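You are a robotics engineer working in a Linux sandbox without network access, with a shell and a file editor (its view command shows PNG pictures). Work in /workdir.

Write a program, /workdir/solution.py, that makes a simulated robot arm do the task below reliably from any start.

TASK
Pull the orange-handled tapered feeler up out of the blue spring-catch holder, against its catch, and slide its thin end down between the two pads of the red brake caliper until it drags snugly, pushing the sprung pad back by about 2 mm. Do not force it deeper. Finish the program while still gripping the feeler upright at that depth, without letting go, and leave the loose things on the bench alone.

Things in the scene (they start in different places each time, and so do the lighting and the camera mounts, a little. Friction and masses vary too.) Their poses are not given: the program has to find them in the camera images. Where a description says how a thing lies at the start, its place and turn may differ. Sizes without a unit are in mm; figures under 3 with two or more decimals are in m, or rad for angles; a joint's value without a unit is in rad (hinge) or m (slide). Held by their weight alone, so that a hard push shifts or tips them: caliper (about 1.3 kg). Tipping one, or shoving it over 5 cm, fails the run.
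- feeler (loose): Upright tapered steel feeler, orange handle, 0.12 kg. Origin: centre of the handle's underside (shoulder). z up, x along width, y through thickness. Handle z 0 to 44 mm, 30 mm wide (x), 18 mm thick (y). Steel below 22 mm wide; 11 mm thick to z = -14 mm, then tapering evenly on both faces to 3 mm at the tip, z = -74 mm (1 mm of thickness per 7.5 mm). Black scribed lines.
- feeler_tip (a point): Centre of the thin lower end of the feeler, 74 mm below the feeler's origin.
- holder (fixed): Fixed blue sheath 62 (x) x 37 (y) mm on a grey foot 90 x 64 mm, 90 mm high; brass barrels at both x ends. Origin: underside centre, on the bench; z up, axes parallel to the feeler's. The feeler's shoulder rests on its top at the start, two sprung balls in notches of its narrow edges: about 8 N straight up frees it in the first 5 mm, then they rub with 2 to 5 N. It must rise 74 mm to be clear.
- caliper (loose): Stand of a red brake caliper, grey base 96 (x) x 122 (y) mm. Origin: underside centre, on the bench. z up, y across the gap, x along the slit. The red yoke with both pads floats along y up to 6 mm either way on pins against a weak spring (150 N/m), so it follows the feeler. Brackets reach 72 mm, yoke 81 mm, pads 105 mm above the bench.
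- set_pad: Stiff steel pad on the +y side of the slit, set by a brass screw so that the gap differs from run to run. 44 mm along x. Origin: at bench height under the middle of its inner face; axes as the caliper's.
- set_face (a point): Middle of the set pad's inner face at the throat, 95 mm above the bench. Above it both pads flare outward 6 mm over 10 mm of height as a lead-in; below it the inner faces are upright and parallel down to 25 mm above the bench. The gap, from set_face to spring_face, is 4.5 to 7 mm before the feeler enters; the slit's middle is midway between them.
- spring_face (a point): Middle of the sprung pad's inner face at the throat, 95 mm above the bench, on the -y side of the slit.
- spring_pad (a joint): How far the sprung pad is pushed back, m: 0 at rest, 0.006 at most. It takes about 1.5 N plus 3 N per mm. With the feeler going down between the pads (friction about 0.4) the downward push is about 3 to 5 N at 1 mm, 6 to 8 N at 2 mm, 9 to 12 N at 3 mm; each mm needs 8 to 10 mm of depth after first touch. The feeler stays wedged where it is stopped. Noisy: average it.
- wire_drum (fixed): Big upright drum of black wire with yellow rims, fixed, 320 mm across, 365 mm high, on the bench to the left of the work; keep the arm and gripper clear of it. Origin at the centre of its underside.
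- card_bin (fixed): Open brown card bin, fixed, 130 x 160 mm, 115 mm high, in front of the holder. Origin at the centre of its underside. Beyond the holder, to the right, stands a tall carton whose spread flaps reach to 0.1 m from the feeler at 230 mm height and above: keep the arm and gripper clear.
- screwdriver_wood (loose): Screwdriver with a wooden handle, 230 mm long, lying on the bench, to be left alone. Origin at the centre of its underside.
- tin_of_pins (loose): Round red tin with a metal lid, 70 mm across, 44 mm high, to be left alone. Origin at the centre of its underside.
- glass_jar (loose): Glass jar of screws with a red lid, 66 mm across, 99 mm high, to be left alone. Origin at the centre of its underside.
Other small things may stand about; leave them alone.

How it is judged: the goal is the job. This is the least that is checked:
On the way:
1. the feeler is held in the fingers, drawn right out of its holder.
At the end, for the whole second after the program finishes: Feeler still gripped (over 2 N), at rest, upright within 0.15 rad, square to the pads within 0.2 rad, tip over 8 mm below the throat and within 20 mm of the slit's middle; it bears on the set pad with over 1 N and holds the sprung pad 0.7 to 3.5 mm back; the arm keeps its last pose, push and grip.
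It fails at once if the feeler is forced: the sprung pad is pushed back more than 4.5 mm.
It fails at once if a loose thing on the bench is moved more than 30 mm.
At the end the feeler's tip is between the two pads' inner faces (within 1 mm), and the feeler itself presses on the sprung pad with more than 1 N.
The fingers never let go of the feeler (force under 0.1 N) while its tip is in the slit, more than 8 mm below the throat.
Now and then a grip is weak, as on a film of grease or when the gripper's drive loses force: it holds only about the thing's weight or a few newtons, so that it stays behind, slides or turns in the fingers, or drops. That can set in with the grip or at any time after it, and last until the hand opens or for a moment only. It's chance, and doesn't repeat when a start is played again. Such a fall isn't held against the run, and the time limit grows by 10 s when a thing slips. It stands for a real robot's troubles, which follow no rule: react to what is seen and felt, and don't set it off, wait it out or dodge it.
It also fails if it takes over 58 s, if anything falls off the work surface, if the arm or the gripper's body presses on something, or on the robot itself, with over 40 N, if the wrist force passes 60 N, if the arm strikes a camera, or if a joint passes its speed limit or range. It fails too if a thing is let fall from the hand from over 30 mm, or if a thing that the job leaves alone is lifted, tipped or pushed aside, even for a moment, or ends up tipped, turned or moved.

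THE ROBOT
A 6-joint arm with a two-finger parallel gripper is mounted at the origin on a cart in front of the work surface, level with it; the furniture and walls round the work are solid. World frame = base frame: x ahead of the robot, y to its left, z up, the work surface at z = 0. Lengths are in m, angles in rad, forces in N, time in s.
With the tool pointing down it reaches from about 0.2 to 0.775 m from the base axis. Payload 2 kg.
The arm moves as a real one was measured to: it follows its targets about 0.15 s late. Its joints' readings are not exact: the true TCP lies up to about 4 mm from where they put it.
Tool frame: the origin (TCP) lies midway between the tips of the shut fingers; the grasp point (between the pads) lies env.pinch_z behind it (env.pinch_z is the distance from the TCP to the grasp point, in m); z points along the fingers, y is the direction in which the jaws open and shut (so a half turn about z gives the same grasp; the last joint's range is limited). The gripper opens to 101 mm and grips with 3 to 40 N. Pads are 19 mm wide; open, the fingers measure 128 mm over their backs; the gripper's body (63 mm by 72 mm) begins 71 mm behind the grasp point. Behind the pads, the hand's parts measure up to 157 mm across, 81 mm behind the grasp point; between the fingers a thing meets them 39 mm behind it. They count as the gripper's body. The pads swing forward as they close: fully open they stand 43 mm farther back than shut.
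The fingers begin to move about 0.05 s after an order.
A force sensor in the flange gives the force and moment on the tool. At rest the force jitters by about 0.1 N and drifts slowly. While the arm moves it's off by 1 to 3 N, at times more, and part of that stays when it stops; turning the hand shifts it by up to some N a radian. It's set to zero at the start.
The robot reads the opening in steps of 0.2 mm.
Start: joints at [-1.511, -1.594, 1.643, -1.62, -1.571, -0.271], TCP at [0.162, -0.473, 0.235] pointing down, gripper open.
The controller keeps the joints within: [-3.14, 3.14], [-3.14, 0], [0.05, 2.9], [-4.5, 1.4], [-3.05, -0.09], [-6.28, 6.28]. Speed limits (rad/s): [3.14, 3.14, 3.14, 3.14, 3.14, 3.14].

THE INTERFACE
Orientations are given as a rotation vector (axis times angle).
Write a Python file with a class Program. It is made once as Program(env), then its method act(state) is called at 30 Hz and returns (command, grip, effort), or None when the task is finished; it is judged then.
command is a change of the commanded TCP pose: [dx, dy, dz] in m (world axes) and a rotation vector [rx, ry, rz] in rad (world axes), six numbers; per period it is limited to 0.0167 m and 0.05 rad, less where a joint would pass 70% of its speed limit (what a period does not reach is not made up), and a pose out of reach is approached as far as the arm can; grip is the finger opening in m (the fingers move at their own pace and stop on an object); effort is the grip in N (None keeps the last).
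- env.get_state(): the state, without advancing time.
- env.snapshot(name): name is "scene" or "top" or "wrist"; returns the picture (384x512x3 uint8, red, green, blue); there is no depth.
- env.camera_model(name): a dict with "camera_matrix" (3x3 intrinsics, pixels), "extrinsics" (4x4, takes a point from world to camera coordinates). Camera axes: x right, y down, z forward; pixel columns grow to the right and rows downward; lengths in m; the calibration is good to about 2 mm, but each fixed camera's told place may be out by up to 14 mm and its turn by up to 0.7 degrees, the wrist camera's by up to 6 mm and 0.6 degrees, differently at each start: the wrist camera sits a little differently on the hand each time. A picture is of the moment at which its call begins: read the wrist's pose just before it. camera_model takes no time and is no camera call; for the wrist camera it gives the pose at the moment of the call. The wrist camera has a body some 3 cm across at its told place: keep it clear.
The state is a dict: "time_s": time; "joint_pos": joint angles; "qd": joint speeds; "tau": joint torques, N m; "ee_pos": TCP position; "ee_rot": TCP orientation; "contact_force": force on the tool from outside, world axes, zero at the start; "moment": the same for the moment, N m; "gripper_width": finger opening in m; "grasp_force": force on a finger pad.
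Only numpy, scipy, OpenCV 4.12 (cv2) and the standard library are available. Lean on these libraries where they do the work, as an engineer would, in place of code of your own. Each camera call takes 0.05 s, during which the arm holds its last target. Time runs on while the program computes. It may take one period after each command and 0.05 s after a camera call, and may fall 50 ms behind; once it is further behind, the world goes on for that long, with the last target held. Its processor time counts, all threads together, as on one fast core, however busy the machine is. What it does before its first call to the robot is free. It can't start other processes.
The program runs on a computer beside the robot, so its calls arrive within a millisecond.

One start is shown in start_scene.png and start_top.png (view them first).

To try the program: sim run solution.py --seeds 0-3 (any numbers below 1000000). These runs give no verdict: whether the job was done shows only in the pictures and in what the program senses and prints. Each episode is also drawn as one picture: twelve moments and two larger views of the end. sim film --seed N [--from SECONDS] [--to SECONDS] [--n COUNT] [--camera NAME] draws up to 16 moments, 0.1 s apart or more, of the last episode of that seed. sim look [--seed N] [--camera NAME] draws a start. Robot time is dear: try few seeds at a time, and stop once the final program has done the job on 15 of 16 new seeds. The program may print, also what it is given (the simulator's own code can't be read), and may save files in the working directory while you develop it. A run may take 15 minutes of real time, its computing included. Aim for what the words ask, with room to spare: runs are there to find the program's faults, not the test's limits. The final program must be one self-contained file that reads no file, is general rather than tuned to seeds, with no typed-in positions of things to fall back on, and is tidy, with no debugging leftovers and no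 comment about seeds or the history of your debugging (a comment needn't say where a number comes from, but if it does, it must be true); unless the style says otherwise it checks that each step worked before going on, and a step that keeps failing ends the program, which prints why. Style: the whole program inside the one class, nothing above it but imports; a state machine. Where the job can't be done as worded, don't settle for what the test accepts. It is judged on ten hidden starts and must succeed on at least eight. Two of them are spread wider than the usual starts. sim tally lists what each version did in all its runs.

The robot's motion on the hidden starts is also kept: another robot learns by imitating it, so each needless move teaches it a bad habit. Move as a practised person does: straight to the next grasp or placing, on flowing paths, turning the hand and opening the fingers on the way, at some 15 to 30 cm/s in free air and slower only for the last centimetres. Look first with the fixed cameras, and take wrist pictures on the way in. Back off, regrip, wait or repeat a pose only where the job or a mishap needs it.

```bash
cd /workdir; ls -la; sim --help; nproc; python3 -c "import cv2, scipy; print(cv2.__version__, scipy.__version__)"
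```

View /workdir/start_scene.png

View /workdir/start_top.png

```text
total 712
drwxr-xr-x  3 agent agent   4096 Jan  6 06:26 .
drwxr-xr-x 23 root  root    4096 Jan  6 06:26 ..
drwxr-xr-x  2 agent agent   4096 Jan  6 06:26 pics
-rw-r--r--  1 agent agent 342818 Jan  1  1970 start_scene.png
-rw-r--r--  1 agent agent 369666 Jan  1  1970 start_top.png
usage: sim [-h] {run,look,film,tally} ...

positional arguments:
  {run,look,film,tally}

options:
  -h, --help            show this help message and exit
4
4.12.0 1.16.1
```

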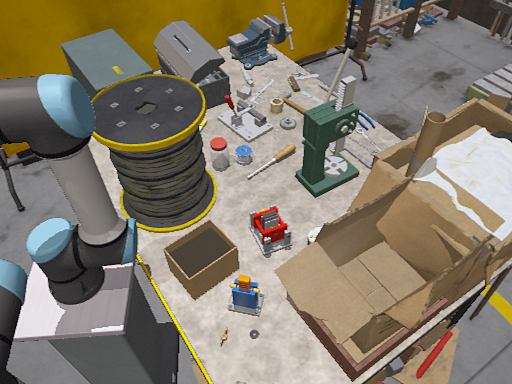

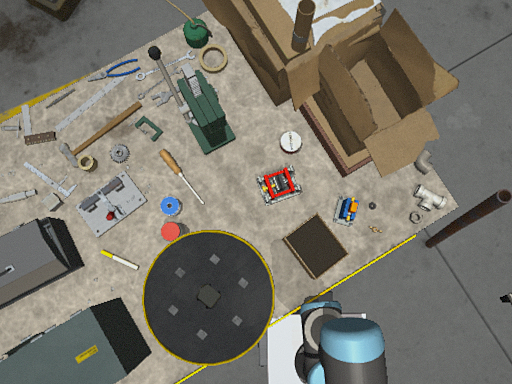

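```bash
cd /workdir; sim run --help; sim look --help; sim film --help; ls pics
cat > probe.py <<'E'
import numpy as np, cv2, pickle, time, os
class Program:
    def __init__(s, env):
        s.env=env
        d={}
        print([a for a in dir(env) if not a.startswith('_')], env.pinch_z)
        for n in ['scene','top','wrist']:
            d[n]=(env.snapshot(n), env.camera_model(n))
        d['state']=env.get_state()
        np.set_printoptions(precision=4,suppress=True)
        print({k:v[1] for k,v in d.items() if k!='state'}, d['state'])
        os.makedirs('data',exist_ok=True)
        pickle.dump(d,open('data/p_%d.pkl'%(time.time()*1000),'wb'))
    def act(s,st): return None
E
sim run probe.py --seeds 0-0; ls data pics
```

```text
usage: sim run [-h] [--seeds SEEDS] [--film] program

positional arguments:
  program

options:
  -h, --help     show this help message and exit
  --seeds SEEDS
  --film
usage: sim look [-h] [--seed SEED] [--camera CAMERA]

options:
  -h, --help       show this help message and exit
  --seed SEED
  --camera CAMERA
usage: sim film [-h] [--seed SEED] [--from START] [--to STOP] [--n N]
                [--camera CAMERA]

options:
  -h, --help       show this help message and exit
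  --seed SEED
  --from START
  --to STOP
  --n N
  --camera CAMERA
seed 0: ran (1.45 s)
  peaks (forces smoothed over 0.04 s; joint_speed as a share of its limit): {'wrist_N': 0.01, 'joint_speed': 0.0}
  printed:
    ['MotionError', 'camera_model', 'get_state', 'pinch_z', 'snapshot'] 0.015
    {'scene': {'camera_matrix': array([[414.6157,   0.    , 259.0589],
           [  0.    , 414.6157, 198.6563],
           [  0.    ,   0.    ,   1.    ]]), 'extrinsics': array([[ 0.9984, -0.0516, -0.0247, -0.5048],
           [-0.0551, -0.7492, -0.66  ,  0.2301],
           [ 0.0156,  0.6603, -0.7508,  1.1941],
           [ 0.    ,  0.    ,  0.    ,  1.    ]])}, 'top': {'camera_matrix': array([[441.7959,   0.    , 254.2179],
           [  0.    , 441.7959, 191.1819],
           [  0.    ,   0.    ,   1.    ]]), 'extrinsics': array([[-0.0031, -1.    ,  0.0013,  0.2154],
           [-0.9898,  0.0028, -0.1421,  0.5568],
           [ 0.1421, -0.0018, -0.9898,  1.3929],
           [ 0.    ,  0.    ,  0.    ,  1.    ]])}, 'wrist': {'camera_matrix': array([[340.8947,   0.    , 253.7829],
           [  0.    , 340.8947, 187.6013],
           [  0.    ,   0.    ,   1.    ]]), 'extrinsics': array([[-0.946 , -0.3242,  0.0011, -0.0086],
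           [-0.2925,  0.855 ,  0.4282,  0.3658],
           [-0.1397,  0.4048, -0.9037,  0.6259],
           [ 0.    ,  0.    ,  0.    ,  1.    ]])}} {'time_s': 0.15, 'joint_pos': array([-1.5113, -1.5939,  1.6434, -1.6203, -1.5708, -0.2713]), 'qd': array([ 0.    ,  0.0004, -0.0011, -0.0003, -0.0002, -0.0004]), 'tau': array([  0.0072, -21.7381, -22.4922,  -2.3982,  -0.012 ,   0.0076]), 'ee_pos': array([ 0.1624, -0.4729,  0.235 ]), 'ee_rot': array([ 2.5569, -1.8254, -0.    ]), 'contact_force': array([-0.0288,  0.1263, -0.0889]), 'moment': array([-0.0056,  0.0028,  0.013 ]), 'grasp_force': 0.0, 'gripper_width': 0.100868}
1 run
data:
p_1799216822000.pkl

pics:
```

```bash
cd /workdir; rm data/*; sed -i '/print/d' probe.py; sim run probe.py --seeds 0-11 | grep -v peaks; ls data pics
cat > v.py <<'E'
import pickle,glob,cv2,numpy as np
fs=sorted(glob.glob('data/p_*'))
for n in ['scene','top','wrist']:
    ims=[pickle.load(open(f,'rb'))[n][0][...,::-1] for f in fs]
    cv2.imwrite(f'm_{n}.png',np.vstack([np.hstack(ims[i:i+4]) for i in range(0,12,4)]))
E
python3 v.py
```

View /workdir/m_top.png

View /workdir/m_scene.png

View /workdir/m_wrist.png

```text
seed 0: ran (1.45 s)
seed 1: ran (1.45 s)
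seed 2: ran (1.45 s)
seed 3: ran (1.45 s)
seed 4: ran (1.45 s)
seed 5: ran (1.45 s)
seed 6: ran (1.45 s)
seed 7: ran (1.45 s)
seed 8: ran (1.45 s)
seed 9: ran (1.45 s)
seed 10: ran (1.45 s)
seed 11: ran (1.45 s)
12 run
data:
p_1799216842115.pkl
p_1799216849530.pkl
p_1799216850309.pkl
p_1799216850860.pkl
p_1799216859421.pkl
p_1799216867670.pkl
p_1799216867757.pkl
p_1799216868503.pkl
p_1799216875862.pkl
p_1799216883204.pkl
p_1799216883621.pkl
p_1799216885677.pkl

pics:
```

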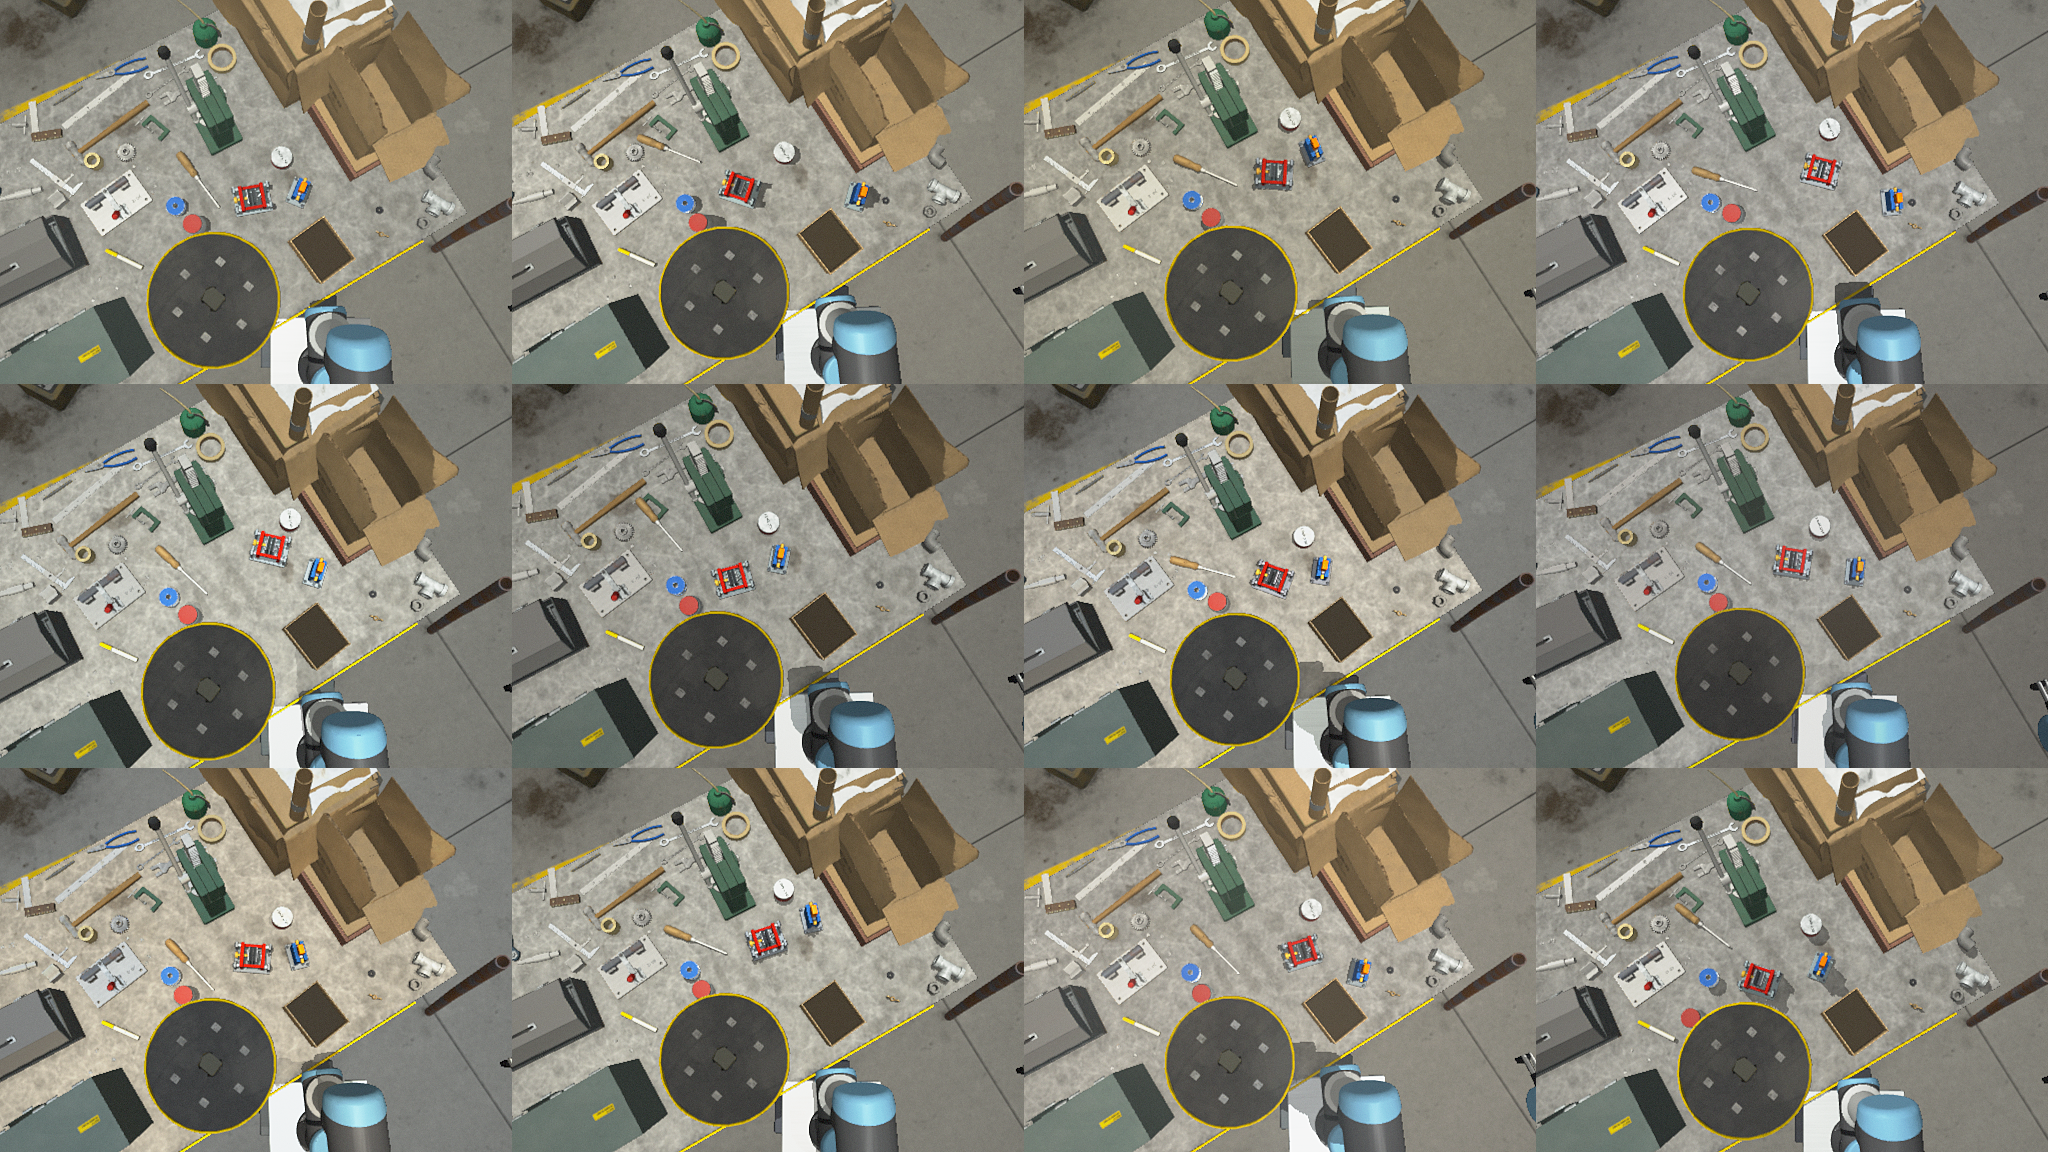

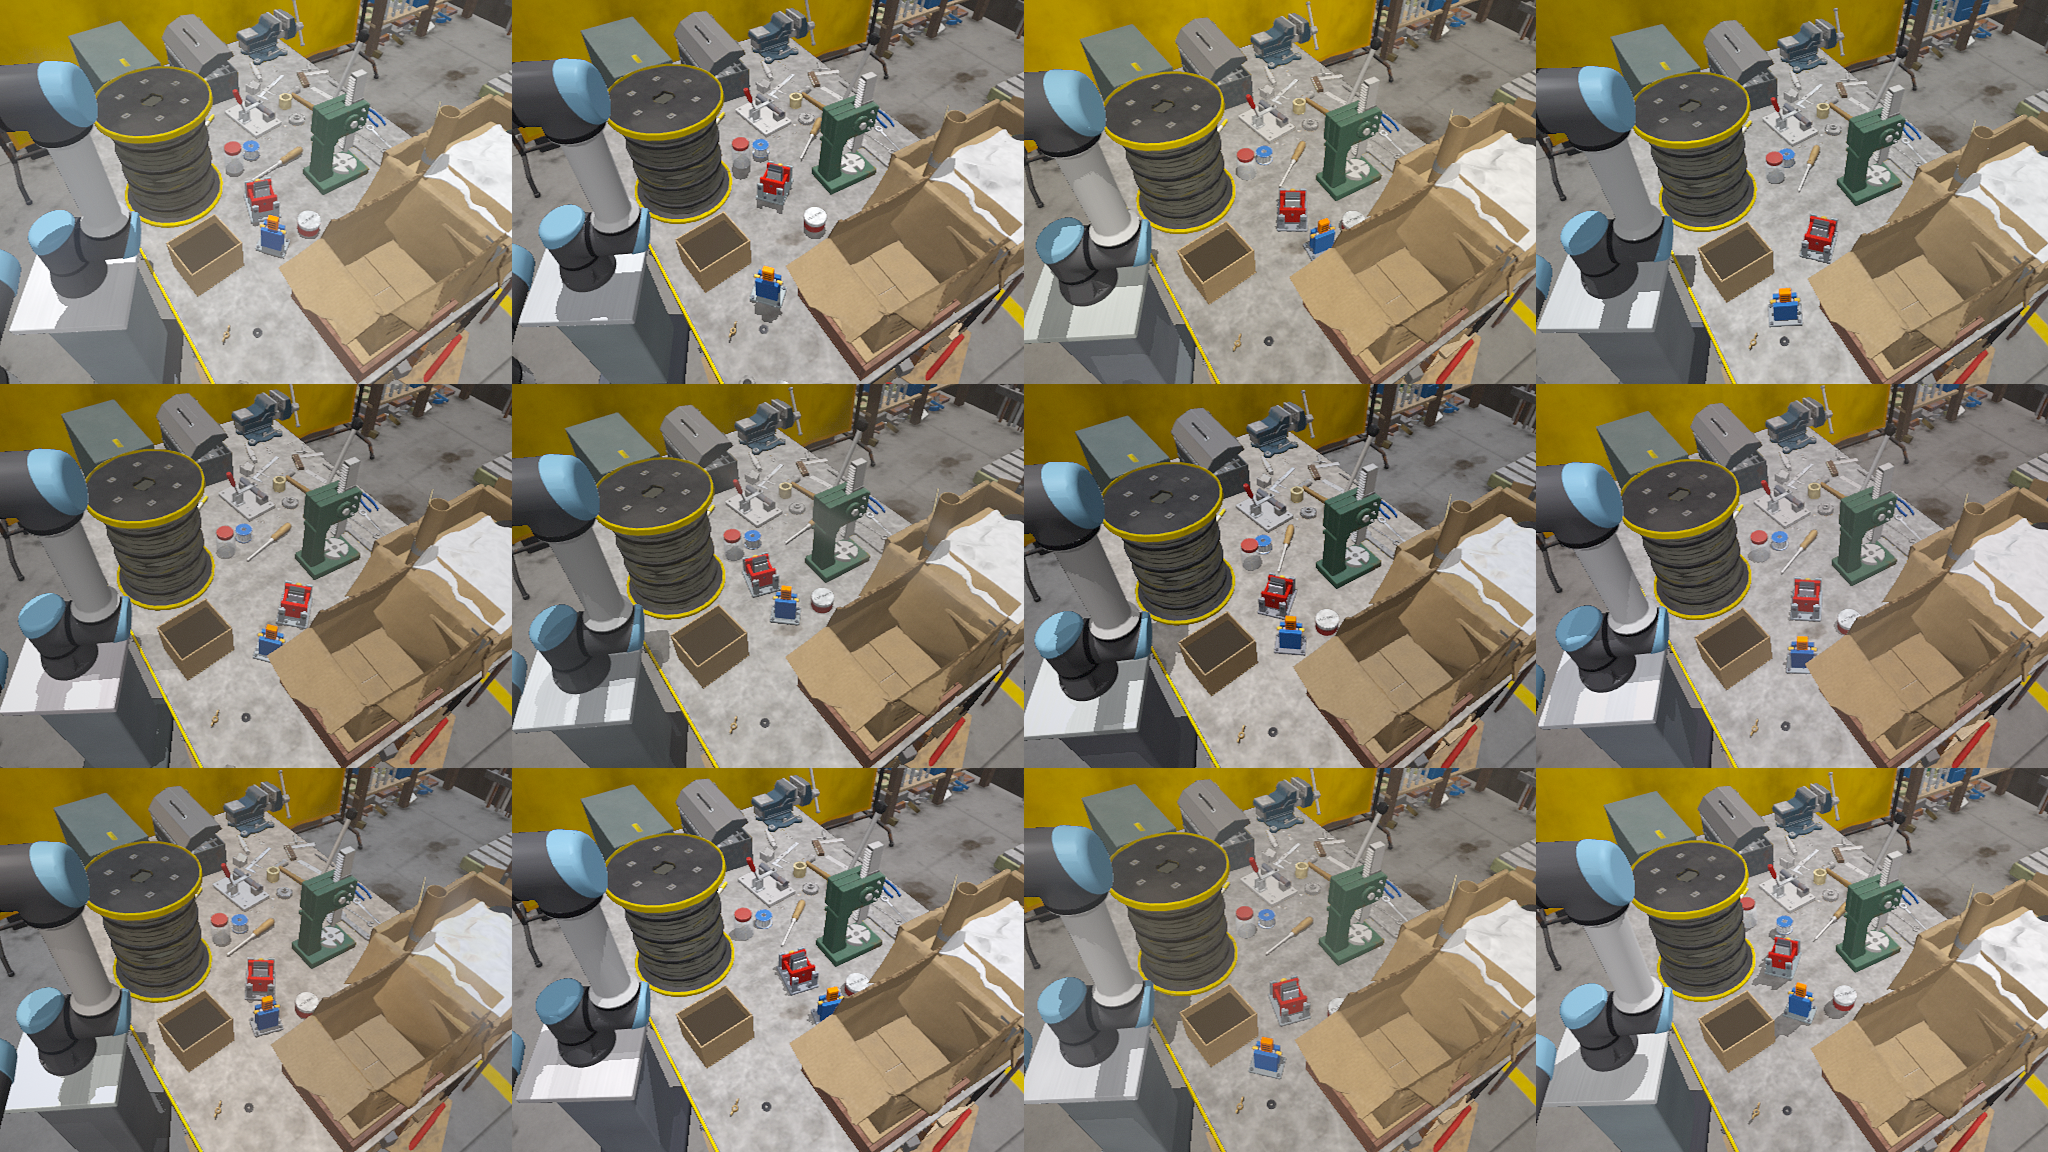

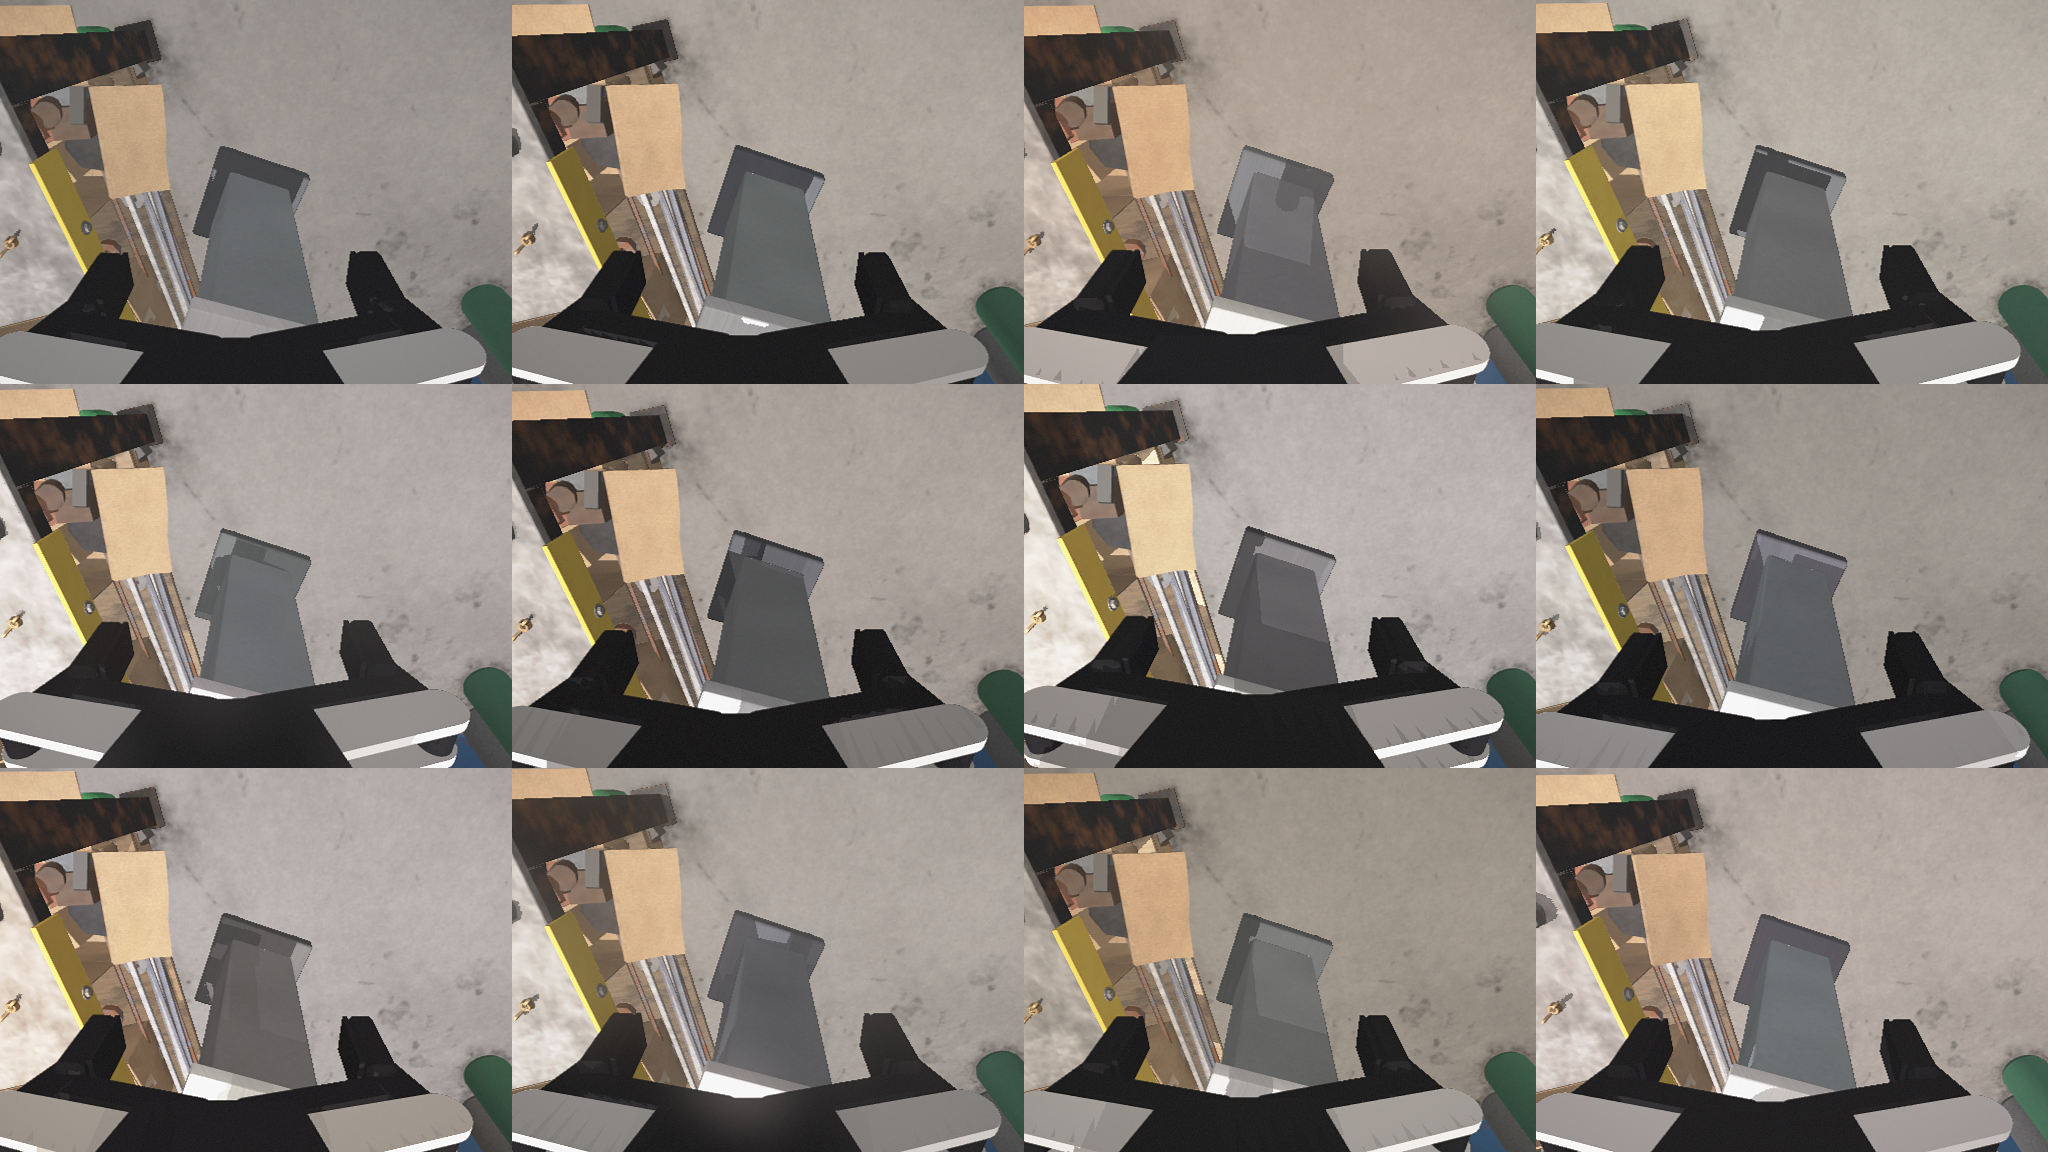

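```bash
cd /workdir; cat > v2.py <<'E'
import pickle,glob,cv2,numpy as np
from scipy.spatial.transform import Rotation as R
np.set_printoptions(precision=4,suppress=True)
fs=sorted(glob.glob('data/p_*'))
def back(cm,uv,z):
    K,E=cm['camera_matrix'],cm['extrinsics'];Rw=E[:3,:3].T;c=-Rw@E[:3,3]
    d=Rw@np.linalg.solve(K,[uv[0],uv[1],1]);return c+d*(z-c[2])/d[2]
def proj(cm,p):
    q=cm['camera_matrix']@(cm['extrinsics'][:3]@np.r_[p,1]);return q[:2]/q[2]
rows=[]
for f in fs:
    d=pickle.load(open(f,'rb'));st=d['state']
    T=np.eye(4);T[:3,:3]=R.from_rotvec(st['ee_rot']).as_matrix();T[:3,3]=st['ee_pos']
    C=np.linalg.inv(T)@np.linalg.inv(d['wrist'][1]['extrinsics'])
    print(C[:3,3],C[:3,2],d['wrist'][1]['camera_matrix'][[0,0,1],[0,2,2]],np.linalg.inv(d['top'][1]['extrinsics'])[:3,3],np.linalg.inv(d['scene'][1]['extrinsics'])[:3,3])
    im,cm=d['top'];h=cv2.cvtColor(im,cv2.COLOR_RGB2HSV)
    m=((h[...,0]>8)&(h[...,0]<20)&(h[...,1]>190)&(h[...,2]>150)).astype(np.uint8)
    n,l,s,c=cv2.connectedComponentsWithStats(m);i=1+s[1:,4].argmax();p=back(cm,c[i],.13)
    m=(((h[...,0]<5)|(h[...,0]>175))&(h[...,1]>180)&(h[...,2]>80)).astype(np.uint8)
    m[:,:215]=0
    n,l,s,c=cv2.connectedComponentsWithStats(cv2.dilate(m,np.ones((3,3))));i=1+s[1:,4].argmax();q=back(cm,c[i],.08)
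    print('   ',p,q)
    r=[]
    for nme in ['top','scene']:
        for pt in (p-[0,0,.04],q):
            im,cm=d[nme];uv=proj(cm,pt)
            r.append(cv2.resize(cv2.getRectSubPix(im,(60,60),tuple(np.round(uv)+.5)),None,fx=5,fy=5,interpolation=cv2.INTER_CUBIC)[...,::-1])
    rows.append(np.vstack(r))
cv2.imwrite('z.png',np.hstack(rows[:6]))
print(C,T)
d=pickle.load(open(fs[0],'rb'));cm=d['top'][1]
for uv,z in [((213,300),.365),((322,248),.115),((372,145),.23),((372,145),.3),((400,182),.23),((400,182),.3),((300,110),.3),((220,120),.3)]: print(uv,back(cm,uv,z))
E
python3 v2.py
```

View /workdir/z.png

```text
[ 0.0986  0.0086 -0.174 ] [-0.4282  0.0007  0.9037] [340.8947 253.7829 187.6013] [0.3539 0.2163 1.4576] [ 0.498  -0.6421  1.036 ]
    [0.5588 0.0664 0.13  ] [0.5341 0.221  0.08  ]
[ 0.0986  0.0086 -0.174 ] [-0.4282  0.0007  0.9037] [340.8947 253.7829 187.6013] [0.337  0.1973 1.4845] [ 0.4908 -0.636   1.0367]
    [ 0.5223 -0.0963  0.13  ] [0.5581 0.289  0.08  ]
[ 0.0986  0.0086 -0.174 ] [-0.4282  0.0007  0.9037] [340.8947 253.7829 187.6013] [0.3438 0.2086 1.4467] [ 0.5177 -0.6214  1.031 ]
    [0.6497 0.0944 0.13  ] [0.5702 0.2208 0.08  ]
[ 0.0986  0.0086 -0.174 ] [-0.4282  0.0007  0.9037] [340.8947 253.7829 187.6013] [0.3514 0.1973 1.4778] [ 0.503  -0.6225  1.0415]
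    [ 0.5016 -0.1385  0.13  ] [0.5987 0.0954 0.08  ]
[ 0.0986  0.0086 -0.174 ] [-0.4282  0.0007  0.9037] [340.8947 253.7829 187.6013] [0.3476 0.2056 1.4398] [ 0.5086 -0.6141  1.0598]
    [ 0.562 -0.003  0.13 ] [0.6362 0.1419 0.08  ]
[ 0.0986  0.0086 -0.174 ] [-0.4282  0.0007  0.9037] [340.8947 253.7829 187.6013] [0.3431 0.2133 1.4455] [ 0.482  -0.6289  1.0279]
    [0.5976 0.1373 0.13  ] [0.5213 0.267  0.08  ]
[ 0.0986  0.0086 -0.174 ] [-0.4282  0.0007  0.9037] [340.8947 253.7829 187.6013] [0.3245 0.2044 1.4722] [ 0.5088 -0.6094  1.0339]
    [0.5605 0.0614 0.13  ] [0.5327 0.2164 0.08  ]
[ 0.0986  0.0086 -0.174 ] [-0.4282  0.0007  0.9037] [340.8947 253.7829 187.6013] [0.3288 0.1877 1.4788] [ 0.5177 -0.6075  1.0602]
    [ 0.5583 -0.0201  0.13  ] [0.5771 0.1842 0.08  ]
[ 0.0986  0.0086 -0.174 ] [-0.4282  0.0007  0.9037] [340.8947 253.7829 187.6013] [0.3232 0.207  1.4719] [ 0.4878 -0.6179  1.0508]
    [0.5552 0.0449 0.13  ] [0.5546 0.1919 0.08  ]
[ 0.0986  0.0086 -0.174 ] [-0.4282  0.0007  0.9037] [340.8947 253.7829 187.6013] [0.3272 0.2041 1.4745] [ 0.4897 -0.6056  1.0328]
    [0.696  0.0789 0.13  ] [0.6162 0.2224 0.08  ]
[ 0.0986  0.0086 -0.174 ] [-0.4282  0.0007  0.9037] [340.8947 253.7829 187.6013] [0.3377 0.1959 1.4787] [ 0.4848 -0.6137  1.0327]
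    [ 0.4855 -0.0795  0.13  ] [0.5563 0.107  0.08  ]
[ 0.0986  0.0086 -0.174 ] [-0.4282  0.0007  0.9037] [340.8947 253.7829 187.6013] [0.3211 0.2027 1.4479] [ 0.4839 -0.6162  1.0508]
    [0.5276 0.1048 0.13  ] [0.4773 0.2896 0.08  ]
[[-0.0007 -0.9037 -0.4282  0.0986]
 [ 1.     -0.0011  0.0007  0.0086]
 [-0.0011 -0.4282  0.9037 -0.174 ]
 [ 0.      0.      0.      1.    ]] [[ 0.3248 -0.9458 -0.      0.1624]
 [-0.9458 -0.3248 -0.     -0.4729]
 [ 0.      0.     -1.      0.235 ]
 [ 0.      0.      0.      1.    ]]
(213, 300) [0.2458 0.3146 0.365 ]
(322, 248) [0.373 0.01  0.115]
(372, 145) [ 0.6622 -0.1221  0.23  ]
(372, 145) [ 0.6446 -0.1028  0.3   ]
(400, 182) [ 0.5551 -0.1966  0.23  ]
(400, 182) [ 0.5436 -0.1731  0.3   ]
(300, 110) [0.7427 0.089  0.3   ]
(220, 120) [0.7152 0.3063 0.3   ]
```

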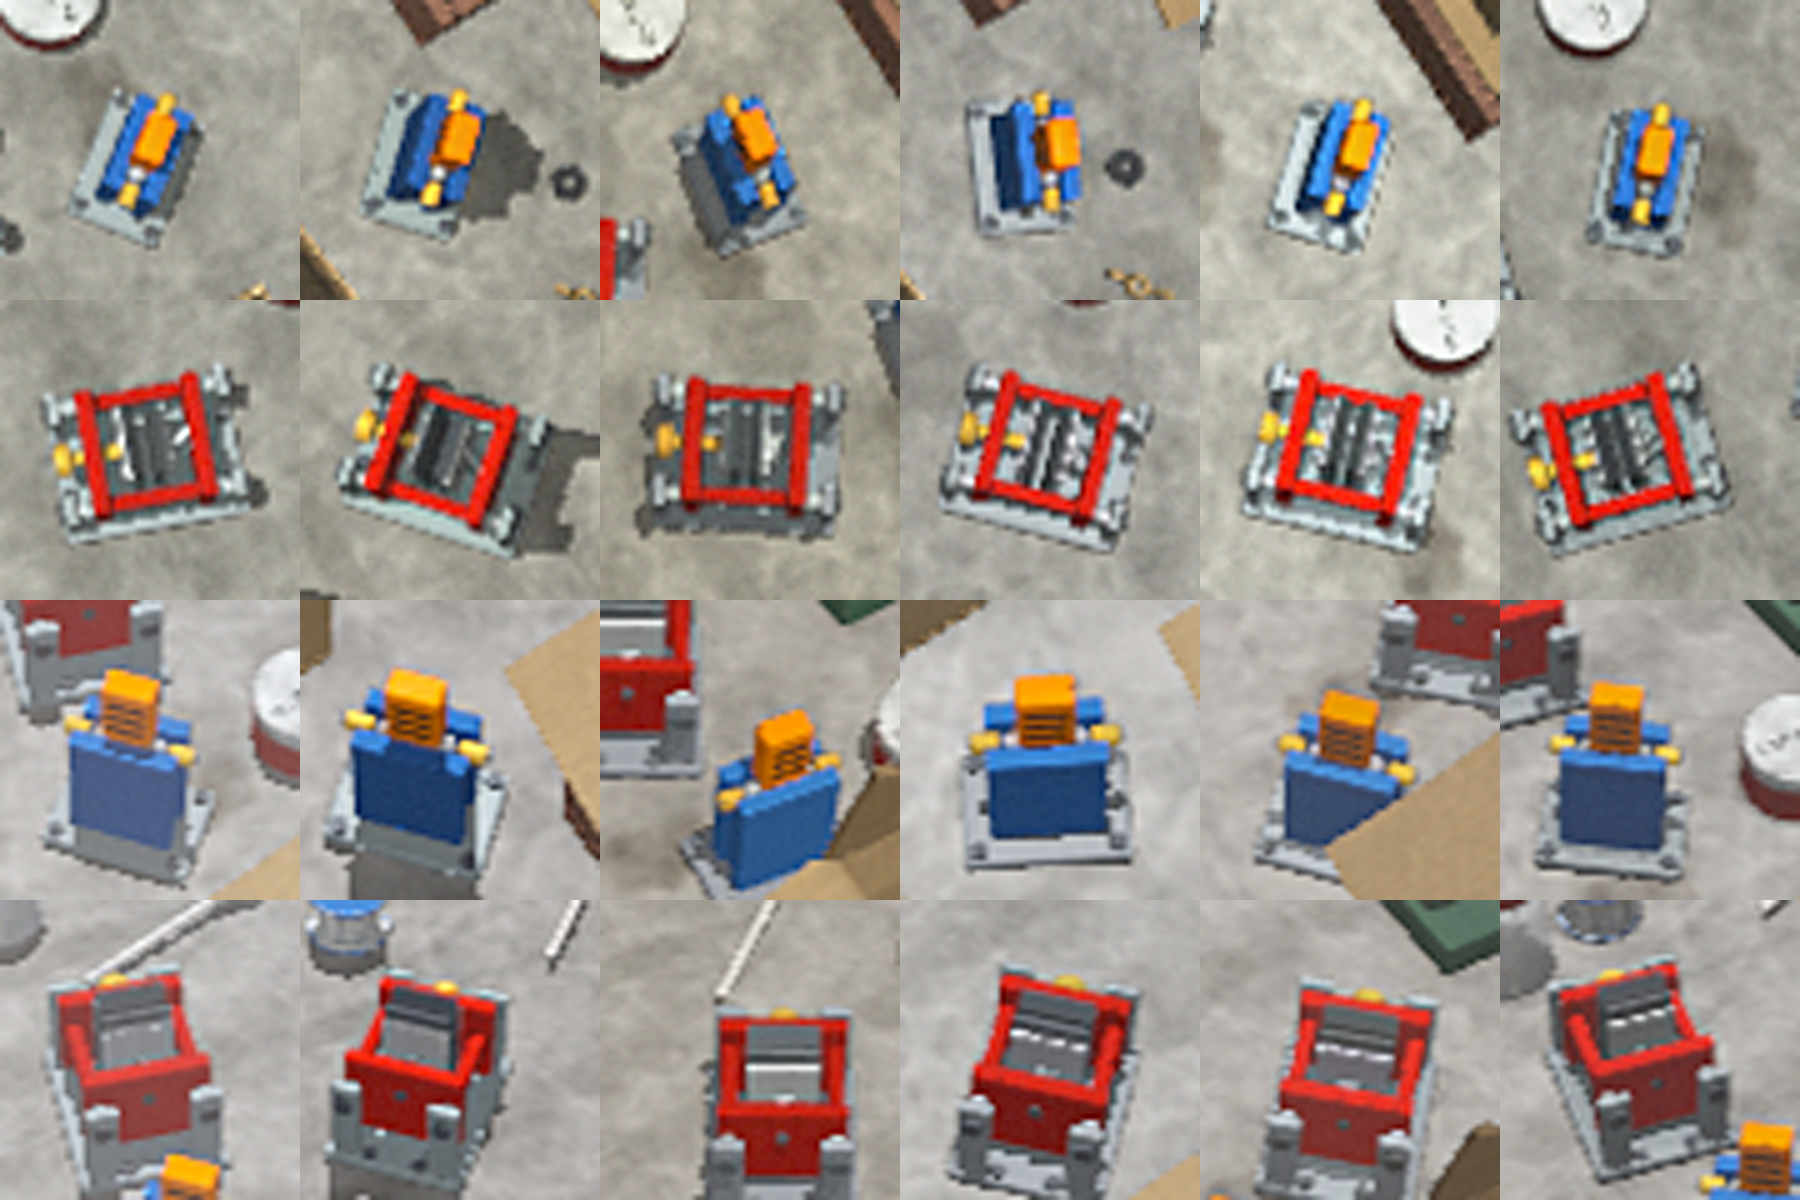

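```bash
cd /workdir; cat > u.py <<'E'
import pickle,glob,cv2,numpy as np
from scipy.spatial.transform import Rotation as R
np.set_printoptions(precision=4,suppress=True,linewidth=160)
def back(cm,uv,z):
    K,E=cm['camera_matrix'],cm['extrinsics'];Rw=E[:3,:3].T;c=-Rw@E[:3,3]
    d=Rw@np.linalg.solve(K,[uv[0],uv[1],1]);return c+d*(z-c[2])/d[2]
def proj(cm,p):
    q=cm['camera_matrix']@(cm['extrinsics'][:3]@np.r_[p,1]);return q[:2]/q[2]
def tri(obs):
    A=[]
    for cm,uv in obs:
        P=cm['camera_matrix']@cm['extrinsics'][:3];A+=[uv[0]*P[2]-P[0],uv[1]*P[2]-P[1]]
    A=np.array(A);X=np.linalg.lstsq(A[:,:3],-A[:,3],rcond=None)[0]
    return X,[np.round(np.linalg.norm(proj(cm,X)-uv),1) for cm,uv in obs]
E
python3 -c "
from u import *
d=pickle.load(open(sorted(glob.glob('data/p_*'))[0],'rb'))
a=cv2.resize(d['top'][0][0:250,190:490,::-1],None,fx=3.5,fy=3.5,interpolation=cv2.INTER_CUBIC)
b=cv2.resize(d['scene'][0][100:350,212:512,::-1],None,fx=3.5,fy=3.5,interpolation=cv2.INTER_CUBIC)
cv2.imwrite('z.png',np.hstack([a,b]))"
```

View /workdir/z.png

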